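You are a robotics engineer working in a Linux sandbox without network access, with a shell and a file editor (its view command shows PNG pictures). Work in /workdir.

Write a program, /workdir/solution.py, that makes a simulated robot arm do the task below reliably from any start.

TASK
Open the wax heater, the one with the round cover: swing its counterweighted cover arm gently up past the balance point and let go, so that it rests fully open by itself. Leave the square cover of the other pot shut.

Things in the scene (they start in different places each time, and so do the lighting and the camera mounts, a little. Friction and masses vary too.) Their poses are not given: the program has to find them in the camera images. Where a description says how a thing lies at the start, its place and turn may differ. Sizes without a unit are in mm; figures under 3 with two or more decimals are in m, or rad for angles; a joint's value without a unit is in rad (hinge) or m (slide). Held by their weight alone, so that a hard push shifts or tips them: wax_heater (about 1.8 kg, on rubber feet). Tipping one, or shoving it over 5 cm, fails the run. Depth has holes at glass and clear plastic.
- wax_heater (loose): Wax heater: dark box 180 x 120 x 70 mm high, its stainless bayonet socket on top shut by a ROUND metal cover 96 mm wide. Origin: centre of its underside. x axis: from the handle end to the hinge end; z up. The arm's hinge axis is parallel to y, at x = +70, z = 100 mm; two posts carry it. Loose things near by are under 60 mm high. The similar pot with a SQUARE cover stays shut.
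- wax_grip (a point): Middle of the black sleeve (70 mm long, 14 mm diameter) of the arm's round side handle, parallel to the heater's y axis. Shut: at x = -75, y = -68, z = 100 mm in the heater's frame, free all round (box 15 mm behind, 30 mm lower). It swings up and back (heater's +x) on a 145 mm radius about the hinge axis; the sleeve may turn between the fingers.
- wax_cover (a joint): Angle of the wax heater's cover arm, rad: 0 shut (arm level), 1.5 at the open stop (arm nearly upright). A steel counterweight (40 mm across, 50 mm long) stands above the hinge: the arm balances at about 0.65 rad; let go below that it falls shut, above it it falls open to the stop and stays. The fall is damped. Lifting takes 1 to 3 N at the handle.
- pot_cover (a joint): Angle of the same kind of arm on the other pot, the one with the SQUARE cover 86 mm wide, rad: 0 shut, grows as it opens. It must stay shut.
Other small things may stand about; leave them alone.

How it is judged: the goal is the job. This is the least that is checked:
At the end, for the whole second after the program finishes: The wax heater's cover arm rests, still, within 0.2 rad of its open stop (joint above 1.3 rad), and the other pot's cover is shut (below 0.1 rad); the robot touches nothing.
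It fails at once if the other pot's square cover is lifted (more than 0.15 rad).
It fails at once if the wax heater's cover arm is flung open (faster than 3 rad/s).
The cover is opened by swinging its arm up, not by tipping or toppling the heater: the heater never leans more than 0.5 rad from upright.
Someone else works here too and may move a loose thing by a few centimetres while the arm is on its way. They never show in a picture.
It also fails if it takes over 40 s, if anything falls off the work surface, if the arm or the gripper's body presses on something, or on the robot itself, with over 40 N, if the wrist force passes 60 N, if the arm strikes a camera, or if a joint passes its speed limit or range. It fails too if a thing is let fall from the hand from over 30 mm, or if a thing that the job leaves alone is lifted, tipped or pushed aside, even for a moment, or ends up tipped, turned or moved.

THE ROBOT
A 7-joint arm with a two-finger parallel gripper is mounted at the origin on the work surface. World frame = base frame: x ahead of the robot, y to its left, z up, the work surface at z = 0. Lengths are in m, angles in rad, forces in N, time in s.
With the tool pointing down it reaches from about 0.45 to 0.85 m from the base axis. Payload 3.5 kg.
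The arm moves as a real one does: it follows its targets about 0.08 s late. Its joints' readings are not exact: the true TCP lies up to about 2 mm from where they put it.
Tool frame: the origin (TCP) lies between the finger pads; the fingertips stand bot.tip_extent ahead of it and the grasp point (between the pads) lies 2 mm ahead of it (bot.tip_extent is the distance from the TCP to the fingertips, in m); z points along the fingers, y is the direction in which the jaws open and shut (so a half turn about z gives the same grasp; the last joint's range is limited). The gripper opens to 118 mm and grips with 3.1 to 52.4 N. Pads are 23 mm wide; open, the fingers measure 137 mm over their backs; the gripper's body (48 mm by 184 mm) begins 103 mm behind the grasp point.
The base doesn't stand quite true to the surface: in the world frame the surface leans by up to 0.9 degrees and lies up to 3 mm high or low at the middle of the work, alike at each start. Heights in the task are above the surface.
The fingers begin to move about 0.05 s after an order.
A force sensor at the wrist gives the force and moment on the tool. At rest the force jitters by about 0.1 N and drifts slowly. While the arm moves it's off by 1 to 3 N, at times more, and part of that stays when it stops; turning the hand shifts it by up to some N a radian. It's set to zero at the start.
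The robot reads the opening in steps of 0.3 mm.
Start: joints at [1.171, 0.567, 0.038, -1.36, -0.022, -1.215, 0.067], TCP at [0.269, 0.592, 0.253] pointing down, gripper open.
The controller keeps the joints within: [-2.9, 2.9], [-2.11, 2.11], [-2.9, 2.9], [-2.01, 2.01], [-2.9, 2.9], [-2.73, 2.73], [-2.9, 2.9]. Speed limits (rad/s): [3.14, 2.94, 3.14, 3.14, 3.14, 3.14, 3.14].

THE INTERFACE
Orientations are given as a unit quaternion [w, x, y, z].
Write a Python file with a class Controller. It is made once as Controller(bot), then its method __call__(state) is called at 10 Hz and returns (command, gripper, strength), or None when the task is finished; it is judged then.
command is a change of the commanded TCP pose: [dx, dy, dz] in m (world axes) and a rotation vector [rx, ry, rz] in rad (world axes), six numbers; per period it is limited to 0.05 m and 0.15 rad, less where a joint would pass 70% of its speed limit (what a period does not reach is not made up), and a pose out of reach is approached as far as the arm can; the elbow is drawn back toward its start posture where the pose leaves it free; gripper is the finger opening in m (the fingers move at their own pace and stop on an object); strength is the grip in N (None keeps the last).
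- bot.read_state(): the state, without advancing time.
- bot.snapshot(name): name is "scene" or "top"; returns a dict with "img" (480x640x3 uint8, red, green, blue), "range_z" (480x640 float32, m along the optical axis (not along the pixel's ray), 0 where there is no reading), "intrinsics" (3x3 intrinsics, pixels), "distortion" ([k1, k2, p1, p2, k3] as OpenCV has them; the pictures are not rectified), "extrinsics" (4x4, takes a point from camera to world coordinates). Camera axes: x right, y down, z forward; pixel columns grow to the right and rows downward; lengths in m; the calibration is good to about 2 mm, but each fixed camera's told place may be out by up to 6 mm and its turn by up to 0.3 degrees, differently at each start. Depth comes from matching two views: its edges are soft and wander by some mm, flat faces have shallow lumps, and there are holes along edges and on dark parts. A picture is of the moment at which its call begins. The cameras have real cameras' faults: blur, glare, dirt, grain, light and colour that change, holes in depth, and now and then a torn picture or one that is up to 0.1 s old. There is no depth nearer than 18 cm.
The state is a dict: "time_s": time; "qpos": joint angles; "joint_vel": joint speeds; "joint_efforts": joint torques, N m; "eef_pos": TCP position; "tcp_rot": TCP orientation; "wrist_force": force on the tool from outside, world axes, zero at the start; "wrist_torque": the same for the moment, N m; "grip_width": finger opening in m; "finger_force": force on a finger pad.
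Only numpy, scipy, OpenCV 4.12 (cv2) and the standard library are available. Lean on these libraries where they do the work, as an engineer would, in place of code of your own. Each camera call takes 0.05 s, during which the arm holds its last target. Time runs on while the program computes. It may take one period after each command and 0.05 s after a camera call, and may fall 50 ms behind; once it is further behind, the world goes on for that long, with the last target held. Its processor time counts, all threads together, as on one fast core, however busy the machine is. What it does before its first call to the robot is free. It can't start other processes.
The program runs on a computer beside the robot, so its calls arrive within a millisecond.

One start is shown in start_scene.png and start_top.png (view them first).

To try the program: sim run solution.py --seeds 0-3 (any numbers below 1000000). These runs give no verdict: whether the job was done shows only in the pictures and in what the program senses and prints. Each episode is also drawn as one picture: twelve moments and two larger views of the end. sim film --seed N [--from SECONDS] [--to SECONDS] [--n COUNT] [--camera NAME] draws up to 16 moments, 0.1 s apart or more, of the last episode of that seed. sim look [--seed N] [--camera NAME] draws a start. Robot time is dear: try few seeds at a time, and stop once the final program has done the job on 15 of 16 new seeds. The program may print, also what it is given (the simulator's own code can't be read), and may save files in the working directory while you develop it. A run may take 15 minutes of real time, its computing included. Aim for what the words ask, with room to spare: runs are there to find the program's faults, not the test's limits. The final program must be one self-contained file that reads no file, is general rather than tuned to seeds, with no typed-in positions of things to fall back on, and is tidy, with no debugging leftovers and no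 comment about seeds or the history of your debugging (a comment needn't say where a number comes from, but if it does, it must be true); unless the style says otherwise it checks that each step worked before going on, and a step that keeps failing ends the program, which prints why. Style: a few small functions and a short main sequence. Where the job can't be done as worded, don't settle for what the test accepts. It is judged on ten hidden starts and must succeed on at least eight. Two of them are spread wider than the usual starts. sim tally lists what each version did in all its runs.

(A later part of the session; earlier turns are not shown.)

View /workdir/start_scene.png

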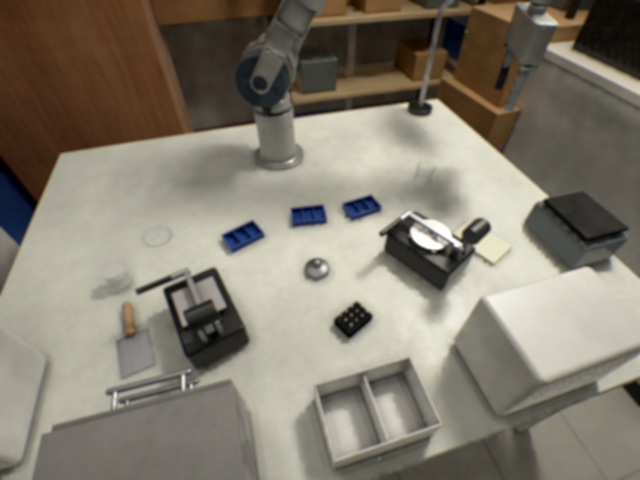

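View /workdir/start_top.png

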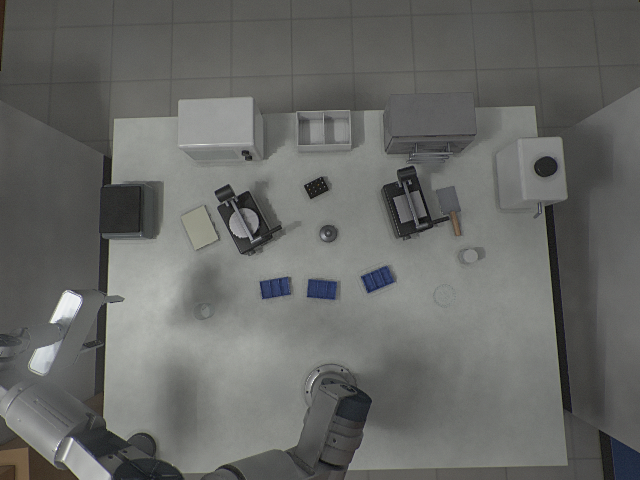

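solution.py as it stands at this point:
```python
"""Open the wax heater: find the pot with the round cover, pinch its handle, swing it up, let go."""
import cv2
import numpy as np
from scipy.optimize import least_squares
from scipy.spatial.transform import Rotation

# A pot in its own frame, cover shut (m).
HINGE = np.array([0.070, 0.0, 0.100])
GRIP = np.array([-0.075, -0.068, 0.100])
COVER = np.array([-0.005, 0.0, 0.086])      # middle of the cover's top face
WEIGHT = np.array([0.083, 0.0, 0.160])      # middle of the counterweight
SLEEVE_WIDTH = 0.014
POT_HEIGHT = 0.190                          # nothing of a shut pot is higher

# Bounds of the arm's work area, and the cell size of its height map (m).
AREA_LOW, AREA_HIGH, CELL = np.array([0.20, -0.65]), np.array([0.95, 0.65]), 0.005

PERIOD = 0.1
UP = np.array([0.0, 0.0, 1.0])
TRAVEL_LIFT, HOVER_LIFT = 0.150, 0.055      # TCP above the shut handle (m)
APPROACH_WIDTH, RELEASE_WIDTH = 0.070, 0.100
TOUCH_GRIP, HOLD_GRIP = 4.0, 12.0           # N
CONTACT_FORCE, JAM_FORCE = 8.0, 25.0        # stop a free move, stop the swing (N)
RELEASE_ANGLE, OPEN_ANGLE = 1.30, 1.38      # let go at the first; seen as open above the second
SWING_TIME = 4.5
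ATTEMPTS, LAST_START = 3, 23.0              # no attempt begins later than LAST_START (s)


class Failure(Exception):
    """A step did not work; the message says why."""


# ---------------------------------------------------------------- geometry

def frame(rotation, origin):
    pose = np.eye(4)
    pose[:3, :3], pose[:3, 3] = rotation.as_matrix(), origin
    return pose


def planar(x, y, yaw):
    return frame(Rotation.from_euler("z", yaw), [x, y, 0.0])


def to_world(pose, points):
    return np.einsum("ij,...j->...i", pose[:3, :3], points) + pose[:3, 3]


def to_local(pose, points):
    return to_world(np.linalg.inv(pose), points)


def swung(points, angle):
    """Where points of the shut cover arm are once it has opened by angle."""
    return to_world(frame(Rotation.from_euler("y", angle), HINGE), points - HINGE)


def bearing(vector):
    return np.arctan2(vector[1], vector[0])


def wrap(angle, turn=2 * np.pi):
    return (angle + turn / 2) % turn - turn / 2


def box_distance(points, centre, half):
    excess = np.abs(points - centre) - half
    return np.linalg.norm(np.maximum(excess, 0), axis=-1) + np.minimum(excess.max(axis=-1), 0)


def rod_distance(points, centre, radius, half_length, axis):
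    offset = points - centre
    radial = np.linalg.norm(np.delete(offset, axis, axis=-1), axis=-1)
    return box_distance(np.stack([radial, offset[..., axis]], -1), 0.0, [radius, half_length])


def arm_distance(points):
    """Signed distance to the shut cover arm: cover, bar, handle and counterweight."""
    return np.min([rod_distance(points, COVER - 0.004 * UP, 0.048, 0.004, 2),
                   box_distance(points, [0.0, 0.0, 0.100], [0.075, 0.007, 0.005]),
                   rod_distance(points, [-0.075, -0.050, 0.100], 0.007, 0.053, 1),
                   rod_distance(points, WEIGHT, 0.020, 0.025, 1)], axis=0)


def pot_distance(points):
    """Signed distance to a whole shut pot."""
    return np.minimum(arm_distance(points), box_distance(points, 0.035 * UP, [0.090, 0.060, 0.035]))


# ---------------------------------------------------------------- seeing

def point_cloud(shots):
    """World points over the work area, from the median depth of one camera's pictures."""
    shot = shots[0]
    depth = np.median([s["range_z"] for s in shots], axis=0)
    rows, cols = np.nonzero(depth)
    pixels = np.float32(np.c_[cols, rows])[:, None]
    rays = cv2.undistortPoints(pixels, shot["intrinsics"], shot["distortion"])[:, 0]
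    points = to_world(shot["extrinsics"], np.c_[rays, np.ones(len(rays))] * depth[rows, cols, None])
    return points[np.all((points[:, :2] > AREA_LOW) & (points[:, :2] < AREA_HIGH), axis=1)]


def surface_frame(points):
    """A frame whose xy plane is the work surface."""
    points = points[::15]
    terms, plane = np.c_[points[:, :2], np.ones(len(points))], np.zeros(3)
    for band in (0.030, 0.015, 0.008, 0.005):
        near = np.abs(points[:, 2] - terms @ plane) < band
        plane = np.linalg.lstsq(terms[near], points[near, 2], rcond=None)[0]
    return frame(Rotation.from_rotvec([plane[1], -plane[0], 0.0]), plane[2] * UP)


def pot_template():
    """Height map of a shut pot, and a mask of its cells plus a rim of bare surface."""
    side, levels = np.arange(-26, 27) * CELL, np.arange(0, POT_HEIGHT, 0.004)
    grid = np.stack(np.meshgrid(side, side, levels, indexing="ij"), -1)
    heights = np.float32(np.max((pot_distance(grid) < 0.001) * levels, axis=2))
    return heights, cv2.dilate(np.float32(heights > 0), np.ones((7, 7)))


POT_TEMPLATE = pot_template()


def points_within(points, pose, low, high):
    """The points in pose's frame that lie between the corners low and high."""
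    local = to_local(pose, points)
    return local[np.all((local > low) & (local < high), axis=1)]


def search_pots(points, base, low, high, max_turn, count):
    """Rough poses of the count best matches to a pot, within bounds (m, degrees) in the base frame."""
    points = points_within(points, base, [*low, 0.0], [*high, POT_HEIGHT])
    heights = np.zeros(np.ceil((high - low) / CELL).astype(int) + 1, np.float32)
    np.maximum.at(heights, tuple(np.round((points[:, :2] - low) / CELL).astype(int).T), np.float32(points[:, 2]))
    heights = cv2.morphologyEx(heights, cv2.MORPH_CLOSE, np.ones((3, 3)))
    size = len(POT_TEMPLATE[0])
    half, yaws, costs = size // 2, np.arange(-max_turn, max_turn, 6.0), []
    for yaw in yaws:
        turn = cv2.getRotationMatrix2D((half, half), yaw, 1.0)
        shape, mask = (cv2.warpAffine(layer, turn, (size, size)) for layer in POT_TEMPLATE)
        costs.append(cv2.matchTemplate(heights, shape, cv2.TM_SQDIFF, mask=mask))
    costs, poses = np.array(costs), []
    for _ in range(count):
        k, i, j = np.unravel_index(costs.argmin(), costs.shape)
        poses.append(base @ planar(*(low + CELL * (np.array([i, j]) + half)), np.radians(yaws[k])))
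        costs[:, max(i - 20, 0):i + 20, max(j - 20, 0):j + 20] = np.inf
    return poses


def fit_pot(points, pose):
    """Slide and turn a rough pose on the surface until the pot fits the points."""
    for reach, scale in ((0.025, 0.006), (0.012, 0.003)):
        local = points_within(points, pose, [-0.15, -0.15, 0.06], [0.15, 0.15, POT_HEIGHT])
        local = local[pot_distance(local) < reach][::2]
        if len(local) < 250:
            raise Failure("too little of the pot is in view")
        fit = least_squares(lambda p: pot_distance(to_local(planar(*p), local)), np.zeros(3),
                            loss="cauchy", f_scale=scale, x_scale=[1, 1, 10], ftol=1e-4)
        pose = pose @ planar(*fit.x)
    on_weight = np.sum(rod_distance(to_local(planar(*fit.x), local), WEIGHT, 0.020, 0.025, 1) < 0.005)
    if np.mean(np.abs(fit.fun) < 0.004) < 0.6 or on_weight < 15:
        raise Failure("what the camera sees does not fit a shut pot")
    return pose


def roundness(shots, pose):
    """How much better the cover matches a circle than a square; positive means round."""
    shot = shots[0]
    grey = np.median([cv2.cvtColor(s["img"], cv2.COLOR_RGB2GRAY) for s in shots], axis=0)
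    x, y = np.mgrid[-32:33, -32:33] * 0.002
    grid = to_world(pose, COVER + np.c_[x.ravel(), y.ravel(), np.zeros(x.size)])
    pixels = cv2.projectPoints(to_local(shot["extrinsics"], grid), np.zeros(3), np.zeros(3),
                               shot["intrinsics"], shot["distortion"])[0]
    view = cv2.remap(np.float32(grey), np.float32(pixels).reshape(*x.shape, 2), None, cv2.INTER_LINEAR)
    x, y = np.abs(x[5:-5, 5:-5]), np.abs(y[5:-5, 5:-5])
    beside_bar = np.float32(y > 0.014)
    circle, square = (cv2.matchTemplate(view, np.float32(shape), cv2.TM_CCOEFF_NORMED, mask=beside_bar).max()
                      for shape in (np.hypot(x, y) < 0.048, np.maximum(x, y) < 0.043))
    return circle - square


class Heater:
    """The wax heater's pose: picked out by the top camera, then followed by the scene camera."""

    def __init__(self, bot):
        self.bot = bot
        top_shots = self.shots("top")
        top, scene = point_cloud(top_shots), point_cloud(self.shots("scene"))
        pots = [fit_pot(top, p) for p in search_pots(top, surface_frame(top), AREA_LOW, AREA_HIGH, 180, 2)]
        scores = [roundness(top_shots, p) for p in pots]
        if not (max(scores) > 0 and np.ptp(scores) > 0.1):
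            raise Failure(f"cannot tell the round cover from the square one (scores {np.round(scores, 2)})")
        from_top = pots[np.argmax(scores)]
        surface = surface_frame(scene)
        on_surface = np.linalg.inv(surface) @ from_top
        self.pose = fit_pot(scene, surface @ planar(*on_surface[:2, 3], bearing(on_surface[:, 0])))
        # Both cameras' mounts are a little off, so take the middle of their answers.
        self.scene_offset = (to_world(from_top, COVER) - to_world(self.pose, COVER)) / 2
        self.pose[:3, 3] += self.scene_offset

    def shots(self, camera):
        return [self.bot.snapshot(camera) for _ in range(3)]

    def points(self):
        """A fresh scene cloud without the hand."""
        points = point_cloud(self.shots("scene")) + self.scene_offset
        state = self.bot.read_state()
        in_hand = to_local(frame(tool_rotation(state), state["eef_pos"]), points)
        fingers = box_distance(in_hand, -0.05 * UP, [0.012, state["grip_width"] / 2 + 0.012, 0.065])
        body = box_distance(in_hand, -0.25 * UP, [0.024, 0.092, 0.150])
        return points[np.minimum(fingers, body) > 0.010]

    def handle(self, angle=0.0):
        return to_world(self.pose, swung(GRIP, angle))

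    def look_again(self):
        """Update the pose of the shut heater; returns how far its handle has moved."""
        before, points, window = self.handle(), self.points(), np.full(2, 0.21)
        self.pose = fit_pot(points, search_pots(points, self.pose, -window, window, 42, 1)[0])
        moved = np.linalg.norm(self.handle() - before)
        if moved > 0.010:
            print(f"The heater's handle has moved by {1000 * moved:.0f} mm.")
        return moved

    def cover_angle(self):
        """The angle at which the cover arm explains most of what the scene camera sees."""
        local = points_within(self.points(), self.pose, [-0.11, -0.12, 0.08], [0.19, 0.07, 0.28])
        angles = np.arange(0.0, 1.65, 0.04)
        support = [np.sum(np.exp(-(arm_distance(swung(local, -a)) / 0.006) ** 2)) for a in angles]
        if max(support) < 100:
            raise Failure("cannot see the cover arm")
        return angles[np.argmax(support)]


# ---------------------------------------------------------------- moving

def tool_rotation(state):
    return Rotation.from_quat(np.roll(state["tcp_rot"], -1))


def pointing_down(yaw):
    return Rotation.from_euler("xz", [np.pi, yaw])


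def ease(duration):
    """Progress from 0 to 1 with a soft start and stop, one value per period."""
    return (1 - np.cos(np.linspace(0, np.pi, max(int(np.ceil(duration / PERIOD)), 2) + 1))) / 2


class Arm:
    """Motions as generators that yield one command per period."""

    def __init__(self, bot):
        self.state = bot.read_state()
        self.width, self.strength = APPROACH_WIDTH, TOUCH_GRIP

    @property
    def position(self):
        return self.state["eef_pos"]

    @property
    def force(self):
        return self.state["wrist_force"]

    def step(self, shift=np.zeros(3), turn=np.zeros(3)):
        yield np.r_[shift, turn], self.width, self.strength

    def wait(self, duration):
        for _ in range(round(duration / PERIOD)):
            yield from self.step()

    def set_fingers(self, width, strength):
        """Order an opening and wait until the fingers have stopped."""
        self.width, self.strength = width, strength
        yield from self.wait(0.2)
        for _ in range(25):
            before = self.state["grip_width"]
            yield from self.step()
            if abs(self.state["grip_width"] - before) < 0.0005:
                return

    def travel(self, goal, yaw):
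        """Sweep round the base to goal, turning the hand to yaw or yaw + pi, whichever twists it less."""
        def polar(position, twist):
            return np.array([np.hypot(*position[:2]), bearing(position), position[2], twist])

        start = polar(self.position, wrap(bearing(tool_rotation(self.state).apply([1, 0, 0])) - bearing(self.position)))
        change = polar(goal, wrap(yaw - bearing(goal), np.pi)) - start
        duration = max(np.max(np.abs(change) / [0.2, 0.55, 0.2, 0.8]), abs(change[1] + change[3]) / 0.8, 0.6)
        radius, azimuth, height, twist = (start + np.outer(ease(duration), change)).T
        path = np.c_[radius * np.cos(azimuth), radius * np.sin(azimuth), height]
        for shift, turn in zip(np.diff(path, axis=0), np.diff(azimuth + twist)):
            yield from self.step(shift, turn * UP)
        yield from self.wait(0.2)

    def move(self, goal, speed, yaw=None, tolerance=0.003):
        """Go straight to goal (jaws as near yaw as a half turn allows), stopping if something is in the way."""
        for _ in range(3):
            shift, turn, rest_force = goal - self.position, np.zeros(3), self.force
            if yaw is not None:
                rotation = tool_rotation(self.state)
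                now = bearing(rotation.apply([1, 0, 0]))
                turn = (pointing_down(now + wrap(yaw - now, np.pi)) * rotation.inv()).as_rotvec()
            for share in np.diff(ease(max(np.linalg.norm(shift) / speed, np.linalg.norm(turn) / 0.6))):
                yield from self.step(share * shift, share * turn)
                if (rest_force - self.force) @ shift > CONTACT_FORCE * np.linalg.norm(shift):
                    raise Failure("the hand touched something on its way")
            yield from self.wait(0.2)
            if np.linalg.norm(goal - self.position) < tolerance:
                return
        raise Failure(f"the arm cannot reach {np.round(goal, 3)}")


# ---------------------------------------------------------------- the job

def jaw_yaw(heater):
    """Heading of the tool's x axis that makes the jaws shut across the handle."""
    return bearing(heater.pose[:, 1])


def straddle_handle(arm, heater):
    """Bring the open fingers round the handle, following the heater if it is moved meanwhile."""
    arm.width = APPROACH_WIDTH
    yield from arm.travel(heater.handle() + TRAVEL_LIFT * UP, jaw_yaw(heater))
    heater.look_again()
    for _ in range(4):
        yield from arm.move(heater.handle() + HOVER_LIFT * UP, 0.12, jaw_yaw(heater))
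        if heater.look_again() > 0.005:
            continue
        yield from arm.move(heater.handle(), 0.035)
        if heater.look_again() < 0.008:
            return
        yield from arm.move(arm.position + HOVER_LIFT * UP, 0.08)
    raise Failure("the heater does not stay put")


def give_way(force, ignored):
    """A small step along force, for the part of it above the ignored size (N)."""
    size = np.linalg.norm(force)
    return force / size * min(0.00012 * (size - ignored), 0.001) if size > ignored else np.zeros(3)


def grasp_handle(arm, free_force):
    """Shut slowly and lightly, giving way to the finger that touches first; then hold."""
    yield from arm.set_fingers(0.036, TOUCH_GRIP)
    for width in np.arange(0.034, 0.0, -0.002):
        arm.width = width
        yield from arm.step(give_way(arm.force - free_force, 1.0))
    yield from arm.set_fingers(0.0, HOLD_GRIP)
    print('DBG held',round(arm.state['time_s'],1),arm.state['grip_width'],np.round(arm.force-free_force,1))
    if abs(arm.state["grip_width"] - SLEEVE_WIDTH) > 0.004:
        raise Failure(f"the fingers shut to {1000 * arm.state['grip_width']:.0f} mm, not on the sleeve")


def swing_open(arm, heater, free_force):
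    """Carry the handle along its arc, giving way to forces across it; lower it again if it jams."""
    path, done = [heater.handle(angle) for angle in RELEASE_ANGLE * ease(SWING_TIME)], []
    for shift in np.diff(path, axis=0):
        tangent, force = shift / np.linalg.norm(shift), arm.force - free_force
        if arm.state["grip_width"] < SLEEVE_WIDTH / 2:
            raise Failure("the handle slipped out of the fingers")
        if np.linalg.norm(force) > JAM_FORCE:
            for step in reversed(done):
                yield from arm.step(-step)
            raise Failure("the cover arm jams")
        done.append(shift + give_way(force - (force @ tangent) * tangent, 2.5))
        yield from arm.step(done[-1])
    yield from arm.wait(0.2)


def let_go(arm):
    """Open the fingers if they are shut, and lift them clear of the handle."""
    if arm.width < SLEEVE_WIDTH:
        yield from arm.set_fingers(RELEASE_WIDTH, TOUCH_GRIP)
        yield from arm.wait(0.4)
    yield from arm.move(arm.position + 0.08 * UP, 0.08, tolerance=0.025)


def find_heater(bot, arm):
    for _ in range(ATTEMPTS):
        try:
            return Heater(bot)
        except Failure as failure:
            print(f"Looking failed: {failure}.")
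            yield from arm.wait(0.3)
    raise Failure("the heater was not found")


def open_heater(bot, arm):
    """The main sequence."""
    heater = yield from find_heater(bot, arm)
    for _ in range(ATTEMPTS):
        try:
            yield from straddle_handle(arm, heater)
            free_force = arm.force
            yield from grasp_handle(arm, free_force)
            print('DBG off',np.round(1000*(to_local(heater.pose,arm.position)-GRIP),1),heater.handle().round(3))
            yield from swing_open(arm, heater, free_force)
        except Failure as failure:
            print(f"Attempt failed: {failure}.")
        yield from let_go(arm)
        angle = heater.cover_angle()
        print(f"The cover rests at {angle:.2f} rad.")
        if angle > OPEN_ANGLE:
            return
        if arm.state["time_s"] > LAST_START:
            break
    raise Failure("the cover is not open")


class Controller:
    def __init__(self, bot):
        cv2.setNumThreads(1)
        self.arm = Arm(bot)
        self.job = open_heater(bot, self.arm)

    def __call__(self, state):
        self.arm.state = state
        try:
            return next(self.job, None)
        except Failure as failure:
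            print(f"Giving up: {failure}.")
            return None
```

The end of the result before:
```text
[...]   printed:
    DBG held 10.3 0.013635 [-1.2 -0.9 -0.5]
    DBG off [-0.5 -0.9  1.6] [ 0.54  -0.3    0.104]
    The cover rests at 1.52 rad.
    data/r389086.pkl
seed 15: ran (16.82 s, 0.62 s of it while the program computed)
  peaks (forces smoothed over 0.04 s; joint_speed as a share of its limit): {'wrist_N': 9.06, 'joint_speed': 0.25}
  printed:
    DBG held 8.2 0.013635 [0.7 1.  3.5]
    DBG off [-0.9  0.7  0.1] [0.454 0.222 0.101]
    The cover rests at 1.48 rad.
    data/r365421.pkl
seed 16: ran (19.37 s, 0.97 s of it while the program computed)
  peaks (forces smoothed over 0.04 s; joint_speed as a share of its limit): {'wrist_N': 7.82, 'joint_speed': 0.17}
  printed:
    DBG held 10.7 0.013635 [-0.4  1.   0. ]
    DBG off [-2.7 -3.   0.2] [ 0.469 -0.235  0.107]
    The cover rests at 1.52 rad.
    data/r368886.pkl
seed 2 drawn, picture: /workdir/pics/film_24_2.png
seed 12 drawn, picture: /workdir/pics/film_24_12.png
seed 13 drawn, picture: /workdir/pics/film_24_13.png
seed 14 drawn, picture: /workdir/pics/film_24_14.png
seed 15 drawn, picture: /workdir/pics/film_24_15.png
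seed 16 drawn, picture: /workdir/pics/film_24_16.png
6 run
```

```bash
cd /workdir; cp solution.py tr.py; cat >> tr.py <<'X'

C0=Controller
class Controller(C0):
    def __call__(s,st):
        o=C0.__call__(s,st)
        if 4<st['time_s']<14 and o is not None and np.linalg.norm(st['wrist_force'])>7: print(round(st['time_s'],1),st['wrist_force'].round(1),(st['eef_pos']*1000).round(1),(o[0][:3]*1000).round(1),st['qpos'].round(2),round(st['grip_width'],4))
        return o
X
sim run tr.py --seeds 2
cp solution.py inj.py; cat >> inj.py <<'X'

L0=Heater.look_again; cnt=[0]
def L(s):
    cnt[0]+=1
    if cnt[0]==1:
        s.pose=s.pose@planar(.035,-.035,.25); return L0(s)
    m=L0(s)
    if cnt[0]==2: s.pose=s.pose@planar(-.02,0.015,0)   # stale during the descent
    if cnt[0]==5: s.pose=s.pose@planar(0,0,0)
    return m
Heater.look_again=L
G0=grasp_handle; g=[0]
def grasp_handle(arm,f):
    g[0]+=1
    if g[0]==1: yield from arm.move(arm.position+.04*UP,.08)   # miss
    yield from G0(arm,f)
X
sim run inj.py --seeds 3
```

```text
seed 2: ran (17.1 s, 0.8 s of it while the program computed)
  peaks (forces smoothed over 0.04 s; joint_speed as a share of its limit): {'wrist_N': 18.51, 'joint_speed': 0.38}
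  printed:
    7.3 [-8.3  0.7  7.7] [392.9 210.7 105. ] [-0.7  0.1  0.7] [ 0.82  0.52 -0.34 -2.    0.27 -0.67 -1.31] 0.0227
    7.4 [-8.1 -0.4  6.1] [392.3 210.7 104.9] [-0.8 -0.   0.6] [ 0.82  0.52 -0.34 -2.    0.27 -0.67 -1.31] 0.0218
    7.5 [-7.  -1.4 -1.1] [391.5 210.7 105.1] [-0.7 -0.1 -0.1] [ 0.82  0.52 -0.35 -2.    0.28 -0.67 -1.32] 0.0197
    8.0 [ 5.8  4.  -1.3] [389.8 210.2 105.8] [ 0.6  0.4 -0.1] [ 0.84  0.52 -0.38 -2.    0.3  -0.67 -1.34] 0.0139
    8.1 [ 7.   4.7 -1.1] [389.8 210.2 105.6] [ 0.7  0.5 -0.1] [ 0.84  0.52 -0.38 -2.    0.3  -0.67 -1.34] 0.0139
    8.2 [ 6.5  5.  -1.2] [389.6 210.1 105.1] [ 0.7  0.5 -0.1] [ 0.84  0.52 -0.38 -2.    0.3  -0.67 -1.34] 0.0139
    8.3 [-1.5  0.5  7.3] [389.8 210.2 104.9] [0. 0. 0.] [ 0.84  0.53 -0.38 -2.    0.3  -0.67 -1.34] 0.0139
    8.4 [-2.3 -1.7 12.3] [389.8 210.2 104.8] [0. 0. 0.] [ 0.84  0.53 -0.38 -2.    0.3  -0.67 -1.34] 0.0136
    8.5 [-2.1 -1.7 12.2] [389.8 210.2 104.8] [0. 0. 0.] [ 0.84  0.53 -0.38 -2.    0.3  -0.67 -1.34] 0.0136
    DBG held 8.6 0.013635 [-2.  -1.7 12.2]
    DBG off [-4.   0.6  0.2] [0.394 0.21  0.105]
    8.6 [-2.  -1.8 12.3] [389.8 210.2 104.8] [-0.  -0.   0.2] [ 0.84  0.53 -0.38 -2.    0.3  -0.67 -1.34] 0.0136
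    8.7 [-2.1 -1.8 12.3] [389.8 210.2 104.8] [-0.  -0.   0.7] [ 0.84  0.53 -0.38 -2.    0.3  -0.67 -1.34] 0.0136
    8.8 [-0.4 -1.2 11.4] [389.7 210.2 104.8] [0.  0.  1.1] [ 0.84  0.53 -0.38 -2.    0.3  -0.67 -1.34] 0.0136
    11.2 [-4.5  5.1  2.7] [431.  213.5 209.5] [4.4 0.7 4.5] [ 0.84  0.43 -0.43 -1.8   0.21 -0.96 -1.29] 0.0136
    13.0 [-2.1  0.8  8. ] [493.7 217.8 247.7] [0.  0.1 0.7] [ 0.65  0.44 -0.26 -1.63  0.12 -1.09 -1.25] 0.0136
    13.1 [-3.3  0.6 13.8] [494.2 217.7 247.6] [0. 0. 0.] [ 0.65  0.44 -0.25 -1.63  0.12 -1.1  -1.24] 0.0136
    13.2 [-5.2  0.1 18.3] [494.3 217.6 247.5] [0. 0. 0.] [ 0.64  0.44 -0.24 -1.63  0.11 -1.1  -1.24] 0.0136
    13.3 [-3.7  0.4 13.9] [494.8 217.8 247.8] [0. 0. 0.] [ 0.64  0.44 -0.23 -1.63  0.11 -1.1  -1.24] 0.0136
    The cover rests at 1.52 rad.
seed 2 drawn, picture: /workdir/pics/film_25_2.png
1 run
seed 3: ran (32.92 s, 1.43 s of it while the program computed)
  peaks (forces smoothed over 0.04 s; joint_speed as a share of its limit): {'wrist_N': 7.75, 'joint_speed': 0.21}
  printed:
    The heater's handle has moved by 75 mm.
    The heater's handle has moved by 22 mm.
    DBG held 14.6 0.000606 [ 0.1 -0.1 -0.5]
    Attempt failed: the fingers shut to 1 mm, not on the sleeve.
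    The cover rests at 0.00 rad.
    DBG held 24.2 0.013635 [-1.2 -3.2  1.3]
    DBG off [-1.7  3.7 -0.5] [ 0.477 -0.3    0.105]
    The cover rests at 1.52 rad.
seed 3 drawn, picture: /workdir/pics/film_26_3.png
1 run
```

```bash
cd /workdir; python3 - <<'E'
s=open('solution.py').read()
def rep(a,b):
    global s
    assert a in s,a
    s=s.replace(a,b)
def between(a,b,new):
    global s
    i=s.index(a);j=s.index(b,i);s=s[:i]+new+s[j:]
between("def pointing_down","def ease",'''def hand_rotation(position, yaw):
    """Fingers down, tool x along yaw; near the base the wrist leans outward to spare the elbow's range."""
    radius = np.hypot(*position[:2])
    lean = np.clip((NEAR_RADIUS - radius) * 2.0, 0.0, MAX_LEAN)
    return Rotation.from_rotvec(np.cross(UP, position) / radius * lean) * Rotation.from_euler("xz", [np.pi, yaw])


''')
rep("pointing_down(now + wrap(yaw - now, np.pi))","hand_rotation(goal, now + wrap(yaw - now, np.pi))")
rep("SWING_TIME = 4.5\n","SWING_TIME = 4.5\nNEAR_RADIUS, MAX_LEAN = 0.51, 0.16          # the hand leans inside this radius (m), by at most (rad)\n")
rep('''        yield from arm.step(done[-1])
    yield from arm.wait(0.2)
''','''        yield from arm.step(done[-1])
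''')
s=''.join(l for l in s.splitlines(True) if 'DBG' not in l)
open('solution.py','w').write(s)
E
cp solution.py tr.py; cat >> tr.py <<'X'

C0=Controller
class Controller(C0):
    m=0
    def __call__(s,st):
        o=C0.__call__(s,st)
        s.m=min(s.m,st['qpos'][3])
        if o is None: print('q4 min',s.m)
        return o
X
sim run tr.py --seeds 2,13
```

```text
seed 2: ran (17.09 s, 0.89 s of it while the program computed)
  peaks (forces smoothed over 0.04 s; joint_speed as a share of its limit): {'wrist_N': 11.19, 'joint_speed': 0.38}
  printed:
    The cover rests at 1.48 rad.
    q4 min -1.9651075435860823
seed 13: ran (19.42 s, 0.92 s of it while the program computed)
  peaks (forces smoothed over 0.04 s; joint_speed as a share of its limit): {'wrist_N': 12.95, 'joint_speed': 0.16}
  printed:
    The cover rests at 1.56 rad.
    q4 min -1.8942893358340271
seed 2 drawn, picture: /workdir/pics/film_28_2.png
seed 13 drawn, picture: /workdir/pics/film_28_13.png
2 run
```

```bash
cd /workdir; sed -n 1,30p solution.py; sed -n '/- moving/,$p' solution.py; sim run solution.py --seeds 100-107 | grep -v drawn
```

```text
"""Open the wax heater: find the pot with the round cover, pinch its handle, swing it up, let go."""
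import cv2
import numpy as np
from scipy.optimize import least_squares
from scipy.spatial.transform import Rotation

# A pot in its own frame, cover shut (m).
HINGE = np.array([0.070, 0.0, 0.100])
GRIP = np.array([-0.075, -0.068, 0.100])
COVER = np.array([-0.005, 0.0, 0.086])      # middle of the cover's top face
WEIGHT = np.array([0.083, 0.0, 0.160])      # middle of the counterweight
SLEEVE_WIDTH = 0.014
POT_HEIGHT = 0.190                          # nothing of a shut pot is higher

# Bounds of the arm's work area, and the cell size of its height map (m).
AREA_LOW, AREA_HIGH, CELL = np.array([0.20, -0.65]), np.array([0.95, 0.65]), 0.005

PERIOD = 0.1
UP = np.array([0.0, 0.0, 1.0])
TRAVEL_LIFT, HOVER_LIFT = 0.150, 0.055      # TCP above the shut handle (m)
APPROACH_WIDTH, RELEASE_WIDTH = 0.070, 0.100
TOUCH_GRIP, HOLD_GRIP = 4.0, 12.0           # N
CONTACT_FORCE, JAM_FORCE = 8.0, 25.0        # stop a free move, stop the swing (N)
RELEASE_ANGLE, OPEN_ANGLE = 1.30, 1.38      # let go at the first; seen as open above the second
SWING_TIME = 4.5
NEAR_RADIUS, MAX_LEAN = 0.51, 0.16          # the hand leans inside this radius (m), by at most (rad)
ATTEMPTS, LAST_START = 3, 23.0              # no attempt begins later than LAST_START (s)


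class Failure(Exception):
# ---------------------------------------------------------------- moving

def tool_rotation(state):
    return Rotation.from_quat(np.roll(state["tcp_rot"], -1))


def hand_rotation(position, yaw):
    """Fingers down, tool x along yaw; near the base the wrist leans outward to spare the elbow's range."""
    radius = np.hypot(*position[:2])
    lean = np.clip((NEAR_RADIUS - radius) * 2.0, 0.0, MAX_LEAN)
    return Rotation.from_rotvec(np.cross(UP, position) / radius * lean) * Rotation.from_euler("xz", [np.pi, yaw])


def ease(duration):
    """Progress from 0 to 1 with a soft start and stop, one value per period."""
    return (1 - np.cos(np.linspace(0, np.pi, max(int(np.ceil(duration / PERIOD)), 2) + 1))) / 2


class Arm:
    """Motions as generators that yield one command per period."""

    def __init__(self, bot):
        self.state = bot.read_state()
        self.width, self.strength = APPROACH_WIDTH, TOUCH_GRIP

    @property
    def position(self):
        return self.state["eef_pos"]

    @property
    def force(self):
        return self.state["wrist_force"]

    def step(self, shift=np.zeros(3), turn=np.zeros(3)):
        yield np.r_[shift, turn], self.width, self.strength

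    def wait(self, duration):
        for _ in range(round(duration / PERIOD)):
            yield from self.step()

    def set_fingers(self, width, strength):
        """Order an opening and wait until the fingers have stopped."""
        self.width, self.strength = width, strength
        yield from self.wait(0.2)
        for _ in range(25):
            before = self.state["grip_width"]
            yield from self.step()
            if abs(self.state["grip_width"] - before) < 0.0005:
                return

    def travel(self, goal, yaw):
        """Sweep round the base to goal, turning the hand to yaw or yaw + pi, whichever twists it less."""
        def polar(position, twist):
            return np.array([np.hypot(*position[:2]), bearing(position), position[2], twist])

        start = polar(self.position, wrap(bearing(tool_rotation(self.state).apply([1, 0, 0])) - bearing(self.position)))
        change = polar(goal, wrap(yaw - bearing(goal), np.pi)) - start
        duration = max(np.max(np.abs(change) / [0.2, 0.55, 0.2, 0.8]), abs(change[1] + change[3]) / 0.8, 0.6)
        radius, azimuth, height, twist = (start + np.outer(ease(duration), change)).T
        path = np.c_[radius * np.cos(azimuth), radius * np.sin(azimuth), height]
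        for shift, turn in zip(np.diff(path, axis=0), np.diff(azimuth + twist)):
            yield from self.step(shift, turn * UP)
        yield from self.wait(0.2)

    def move(self, goal, speed, yaw=None, tolerance=0.003):
        """Go straight to goal (jaws as near yaw as a half turn allows), stopping if something is in the way."""
        for _ in range(3):
            shift, turn, rest_force = goal - self.position, np.zeros(3), self.force
            if yaw is not None:
                rotation = tool_rotation(self.state)
                now = bearing(rotation.apply([1, 0, 0]))
                turn = (hand_rotation(goal, now + wrap(yaw - now, np.pi)) * rotation.inv()).as_rotvec()
            for share in np.diff(ease(max(np.linalg.norm(shift) / speed, np.linalg.norm(turn) / 0.6))):
                yield from self.step(share * shift, share * turn)
                if (rest_force - self.force) @ shift > CONTACT_FORCE * np.linalg.norm(shift):
                    raise Failure("the hand touched something on its way")
            yield from self.wait(0.2)
            if np.linalg.norm(goal - self.position) < tolerance:
                return
        raise Failure(f"the arm cannot reach {np.round(goal, 3)}")


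# ---------------------------------------------------------------- the job

def jaw_yaw(heater):
    """Heading of the tool's x axis that makes the jaws shut across the handle."""
    return bearing(heater.pose[:, 1])


def straddle_handle(arm, heater):
    """Bring the open fingers round the handle, following the heater if it is moved meanwhile."""
    arm.width = APPROACH_WIDTH
    yield from arm.travel(heater.handle() + TRAVEL_LIFT * UP, jaw_yaw(heater))
    heater.look_again()
    for _ in range(4):
        yield from arm.move(heater.handle() + HOVER_LIFT * UP, 0.12, jaw_yaw(heater))
        if heater.look_again() > 0.005:
            continue
        yield from arm.move(heater.handle(), 0.035)
        if heater.look_again() < 0.008:
            return
        yield from arm.move(arm.position + HOVER_LIFT * UP, 0.08)
    raise Failure("the heater does not stay put")


def give_way(force, ignored):
    """A small step along force, for the part of it above the ignored size (N)."""
    size = np.linalg.norm(force)
    return force / size * min(0.00012 * (size - ignored), 0.001) if size > ignored else np.zeros(3)


def grasp_handle(arm, free_force):
    """Shut slowly and lightly, giving way to the finger that touches first; then hold."""
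    yield from arm.set_fingers(0.036, TOUCH_GRIP)
    for width in np.arange(0.034, 0.0, -0.002):
        arm.width = width
        yield from arm.step(give_way(arm.force - free_force, 1.0))
    yield from arm.set_fingers(0.0, HOLD_GRIP)
    if abs(arm.state["grip_width"] - SLEEVE_WIDTH) > 0.004:
        raise Failure(f"the fingers shut to {1000 * arm.state['grip_width']:.0f} mm, not on the sleeve")


def swing_open(arm, heater, free_force):
    """Carry the handle along its arc, giving way to forces across it; lower it again if it jams."""
    path, done = [heater.handle(angle) for angle in RELEASE_ANGLE * ease(SWING_TIME)], []
    for shift in np.diff(path, axis=0):
        tangent, force = shift / np.linalg.norm(shift), arm.force - free_force
        if arm.state["grip_width"] < SLEEVE_WIDTH / 2:
            raise Failure("the handle slipped out of the fingers")
        if np.linalg.norm(force) > JAM_FORCE:
            for step in reversed(done):
                yield from arm.step(-step)
            raise Failure("the cover arm jams")
        done.append(shift + give_way(force - (force @ tangent) * tangent, 2.5))
        yield from arm.step(done[-1])


def let_go(arm):
    """Open the fingers if they are shut, and lift them clear of the handle."""
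    if arm.width < SLEEVE_WIDTH:
        yield from arm.set_fingers(RELEASE_WIDTH, TOUCH_GRIP)
        yield from arm.wait(0.4)
    yield from arm.move(arm.position + 0.08 * UP, 0.08, tolerance=0.025)


def find_heater(bot, arm):
    for _ in range(ATTEMPTS):
        try:
            return Heater(bot)
        except Failure as failure:
            print(f"Looking failed: {failure}.")
            yield from arm.wait(0.3)
    raise Failure("the heater was not found")


def open_heater(bot, arm):
    """The main sequence."""
    heater = yield from find_heater(bot, arm)
    for _ in range(ATTEMPTS):
        try:
            yield from straddle_handle(arm, heater)
            free_force = arm.force
            yield from grasp_handle(arm, free_force)
            yield from swing_open(arm, heater, free_force)
        except Failure as failure:
            print(f"Attempt failed: {failure}.")
        yield from let_go(arm)
        angle = heater.cover_angle()
        print(f"The cover rests at {angle:.2f} rad.")
        if angle > OPEN_ANGLE:
            return
        if arm.state["time_s"] > LAST_START:
            break
    raise Failure("the cover is not open")


class Controller:
    def __init__(self, bot):
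        cv2.setNumThreads(1)
        self.arm = Arm(bot)
        self.job = open_heater(bot, self.arm)

    def __call__(self, state):
        self.arm.state = state
        try:
            return next(self.job, None)
        except Failure as failure:
            print(f"Giving up: {failure}.")
            return None
seed 100: ran (17.04 s, 0.64 s of it while the program computed)
  peaks (forces smoothed over 0.04 s; joint_speed as a share of its limit): {'wrist_N': 11.76, 'joint_speed': 0.22}
  printed:
    The cover rests at 1.48 rad.
seed 101: ran (18.22 s, 0.62 s of it while the program computed)
  peaks (forces smoothed over 0.04 s; joint_speed as a share of its limit): {'wrist_N': 8.76, 'joint_speed': 0.22}
  printed:
    The cover rests at 1.48 rad.
seed 102: ran (17.29 s, 0.69 s of it while the program computed)
  peaks (forces smoothed over 0.04 s; joint_speed as a share of its limit): {'wrist_N': 8.01, 'joint_speed': 0.38}
  printed:
    The cover rests at 1.52 rad.
seed 103: ran (18.86 s, 0.76 s of it while the program computed)
  peaks (forces smoothed over 0.04 s; joint_speed as a share of its limit): {'wrist_N': 7.79, 'joint_speed': 0.19}
  printed:
    The cover rests at 1.52 rad.
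seed 104: ran (16.4 s, 0.5 s of it while the program computed)
  peaks (forces smoothed over 0.04 s; joint_speed as a share of its limit): {'wrist_N': 6.3, 'joint_speed': 0.37}
  printed:
    The cover rests at 1.56 rad.
seed 105: ran (16.73 s, 0.63 s of it while the program computed)
  peaks (forces smoothed over 0.04 s; joint_speed as a share of its limit): {'wrist_N': 10.87, 'joint_speed': 0.32}
  printed:
    The cover rests at 1.56 rad.
seed 106: ran (18.78 s, 0.78 s of it while the program computed)
  peaks (forces smoothed over 0.04 s; joint_speed as a share of its limit): {'wrist_N': 8.18, 'joint_speed': 0.22}
  printed:
    The cover rests at 1.48 rad.
seed 107: ran (18.27 s, 0.47 s of it while the program computed)
  peaks (forces smoothed over 0.04 s; joint_speed as a share of its limit): {'wrist_N': 11.49, 'joint_speed': 0.21}
  printed:
    The cover rests at 1.48 rad.
8 run
```

```bash
cd /workdir; sim run solution.py --seeds 108-115 | grep -v drawn; sim tally; python3 - <<'E'
import cv2,glob,numpy as np
ims=[cv2.imread(glob.glob(f'pics/film_*_{s}.png')[-1])[675:,600:] for s in range(100,116)]
ims=[i[60:400,80:560] for i in ims]
cv2.imwrite('pics/d.png',np.vstack([np.hstack(ims[i:i+4]) for i in range(0,16,4)]))
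E
```

View /workdir/pics/d.png

```text
seed 108: ran (17.27 s, 0.68 s of it while the program computed)
  peaks (forces smoothed over 0.04 s; joint_speed as a share of its limit): {'wrist_N': 9.76, 'joint_speed': 0.38}
  printed:
    The cover rests at 1.48 rad.
seed 109: ran (19.17 s, 0.78 s of it while the program computed)
  peaks (forces smoothed over 0.04 s; joint_speed as a share of its limit): {'wrist_N': 8.0, 'joint_speed': 0.17}
  printed:
    The cover rests at 1.52 rad.
seed 110: ran (18.82 s, 0.72 s of it while the program computed)
  peaks (forces smoothed over 0.04 s; joint_speed as a share of its limit): {'wrist_N': 8.51, 'joint_speed': 0.18}
  printed:
    The cover rests at 1.48 rad.
seed 111: ran (17.81 s, 0.61 s of it while the program computed)
  peaks (forces smoothed over 0.04 s; joint_speed as a share of its limit): {'wrist_N': 8.68, 'joint_speed': 0.2}
  printed:
    The cover rests at 1.52 rad.
seed 112: ran (16.85 s, 0.85 s of it while the program computed)
  peaks (forces smoothed over 0.04 s; joint_speed as a share of its limit): {'wrist_N': 11.15, 'joint_speed': 0.35}
  printed:
    The cover rests at 1.48 rad.
seed 113: ran (18.18 s, 0.78 s of it while the program computed)
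  peaks (forces smoothed over 0.04 s; joint_speed as a share of its limit): {'wrist_N': 11.27, 'joint_speed': 0.18}
  printed:
    The cover rests at 1.48 rad.
seed 114: ran (19.01 s, 0.71 s of it while the program computed)
  peaks (forces smoothed over 0.04 s; joint_speed as a share of its limit): {'wrist_N': 8.84, 'joint_speed': 0.18}
  printed:
    The cover rests at 1.52 rad.
seed 115: ran (18.92 s, 0.82 s of it while the program computed)
  peaks (forces smoothed over 0.04 s; joint_speed as a share of its limit): {'wrist_N': 7.38, 'joint_speed': 0.22}
  printed:
    The cover rests at 1.48 rad.
8 run
version 1, grab.py: 2 runs, on seeds 0-1; peak wrist force 0 N, highest fall 0 mm, largest shift of a thing to be left alone 0 mm
version 2, grab.py: 10 runs, on seeds 2-11; peak wrist force 0 N, highest fall 0 mm, largest shift of a thing to be left alone 1 mm
version 3, solution.py: 2 runs, on seeds 0-1; peak wrist force 8 N, highest fall 0 mm, largest shift of a thing to be left alone 0 mm
version 4, rec.py: 4 runs, on seeds 0,2,9,11; peak wrist force 22 N, highest fall 0 mm, largest shift of a thing to be left alone 0 mm
version 5, rec.py: 6 runs, on seeds 2,12-16; peak wrist force 18 N, highest fall 0 mm, largest shift of a thing to be left alone 1 mm
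version 6, tr.py: 1 runs, on seeds 2; peak wrist force 18 N, highest fall 0 mm, largest shift of a thing to be left alone 0 mm
version 7, inj.py: 1 runs, on seeds 3; peak wrist force 8 N, highest fall 0 mm, largest shift of a thing to be left alone 0 mm
version 8, tr.py: 2 runs, on seeds 2,13; peak wrist force 13 N, highest fall 0 mm, largest shift of a thing to be left alone 1 mm
version 9, solution.py as it stands: 16 runs, on seeds 100-115; peak wrist force 12 N, highest fall 0 mm, largest shift of a thing to be left alone 1 mm
```

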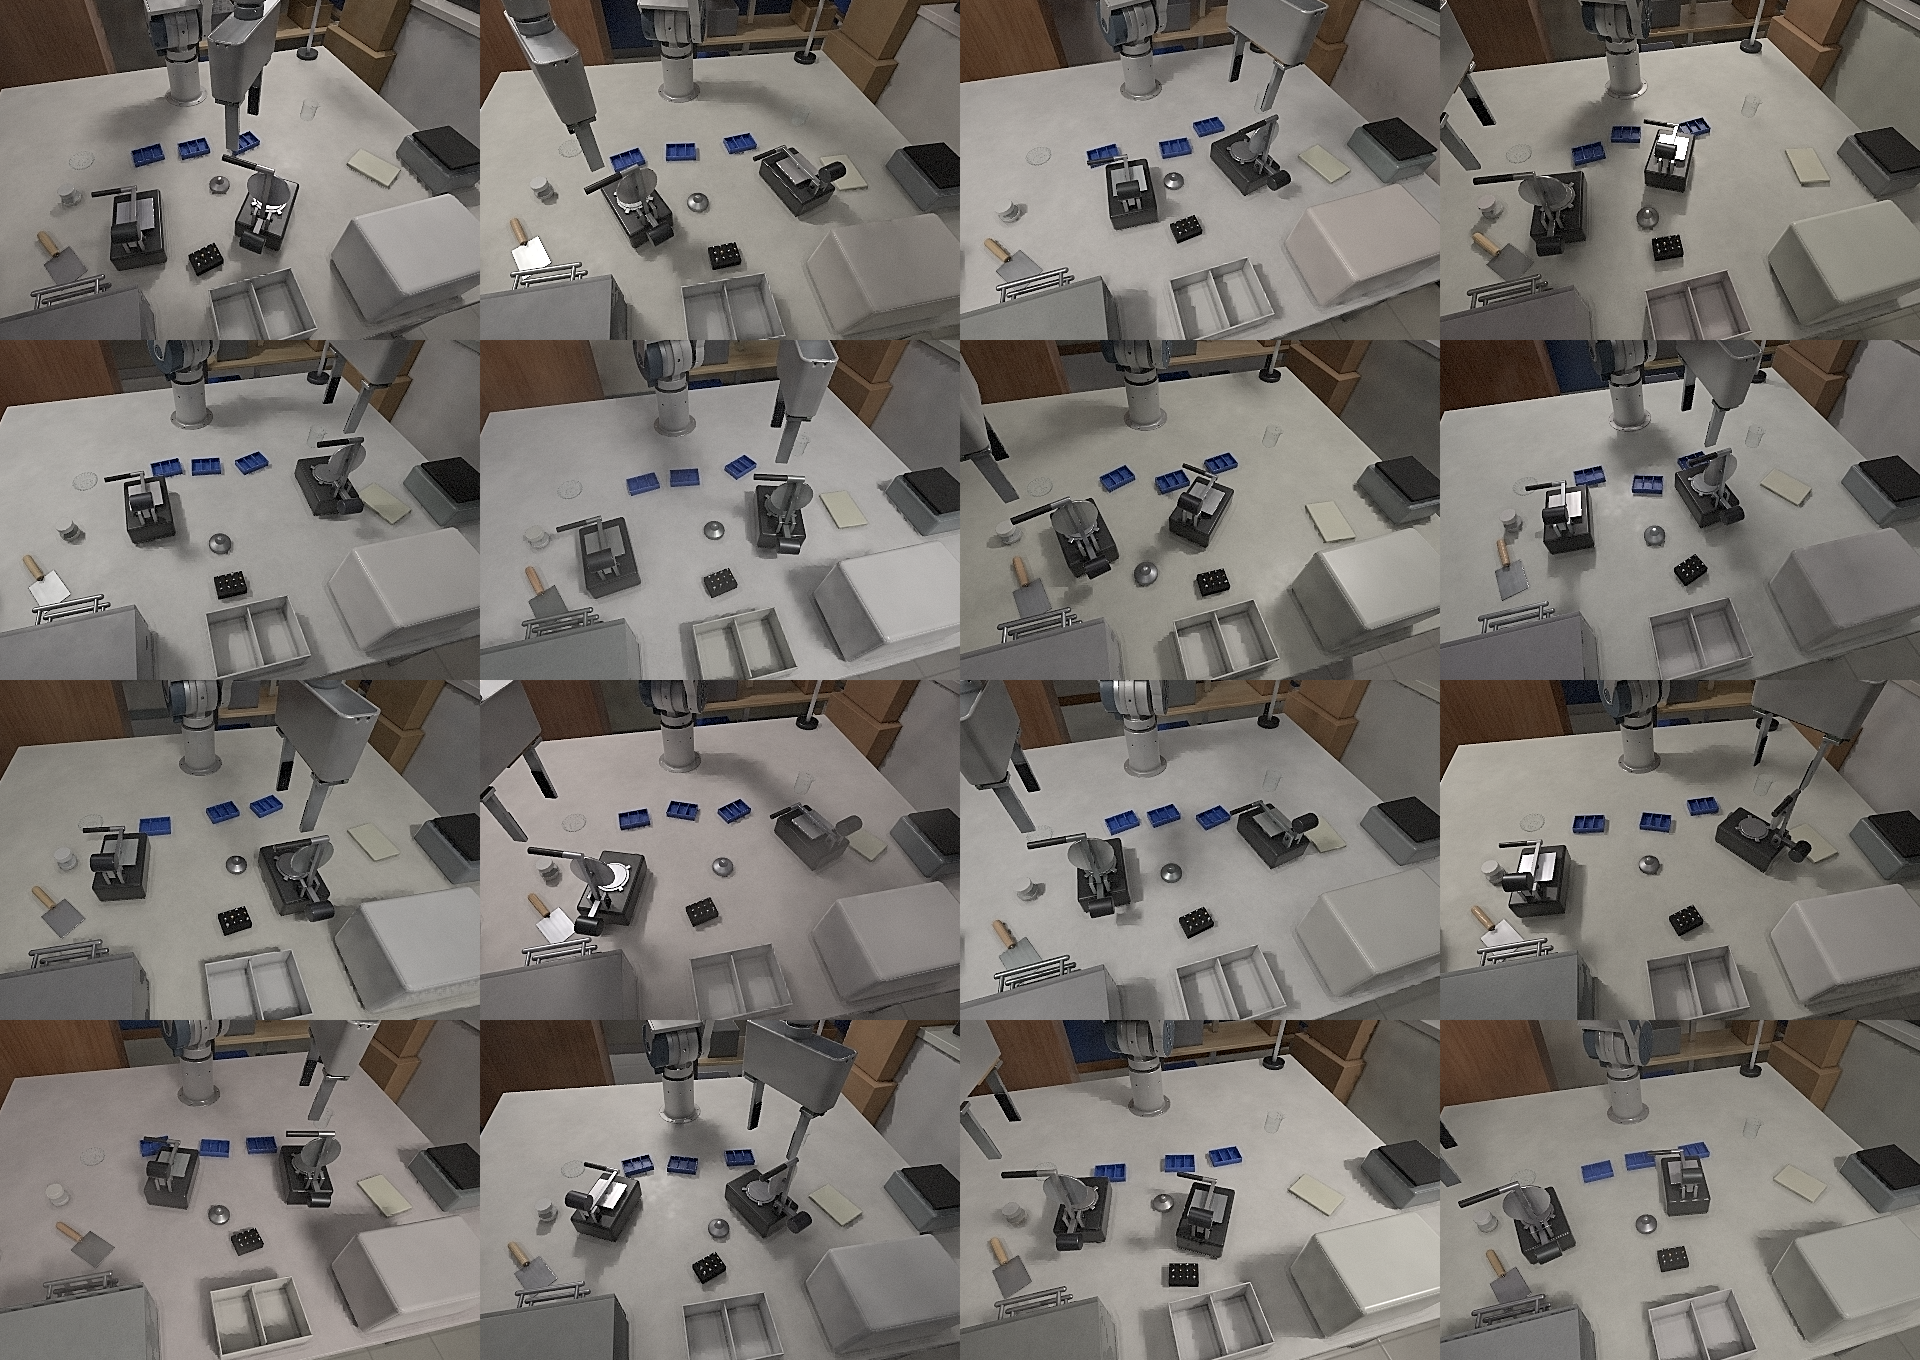

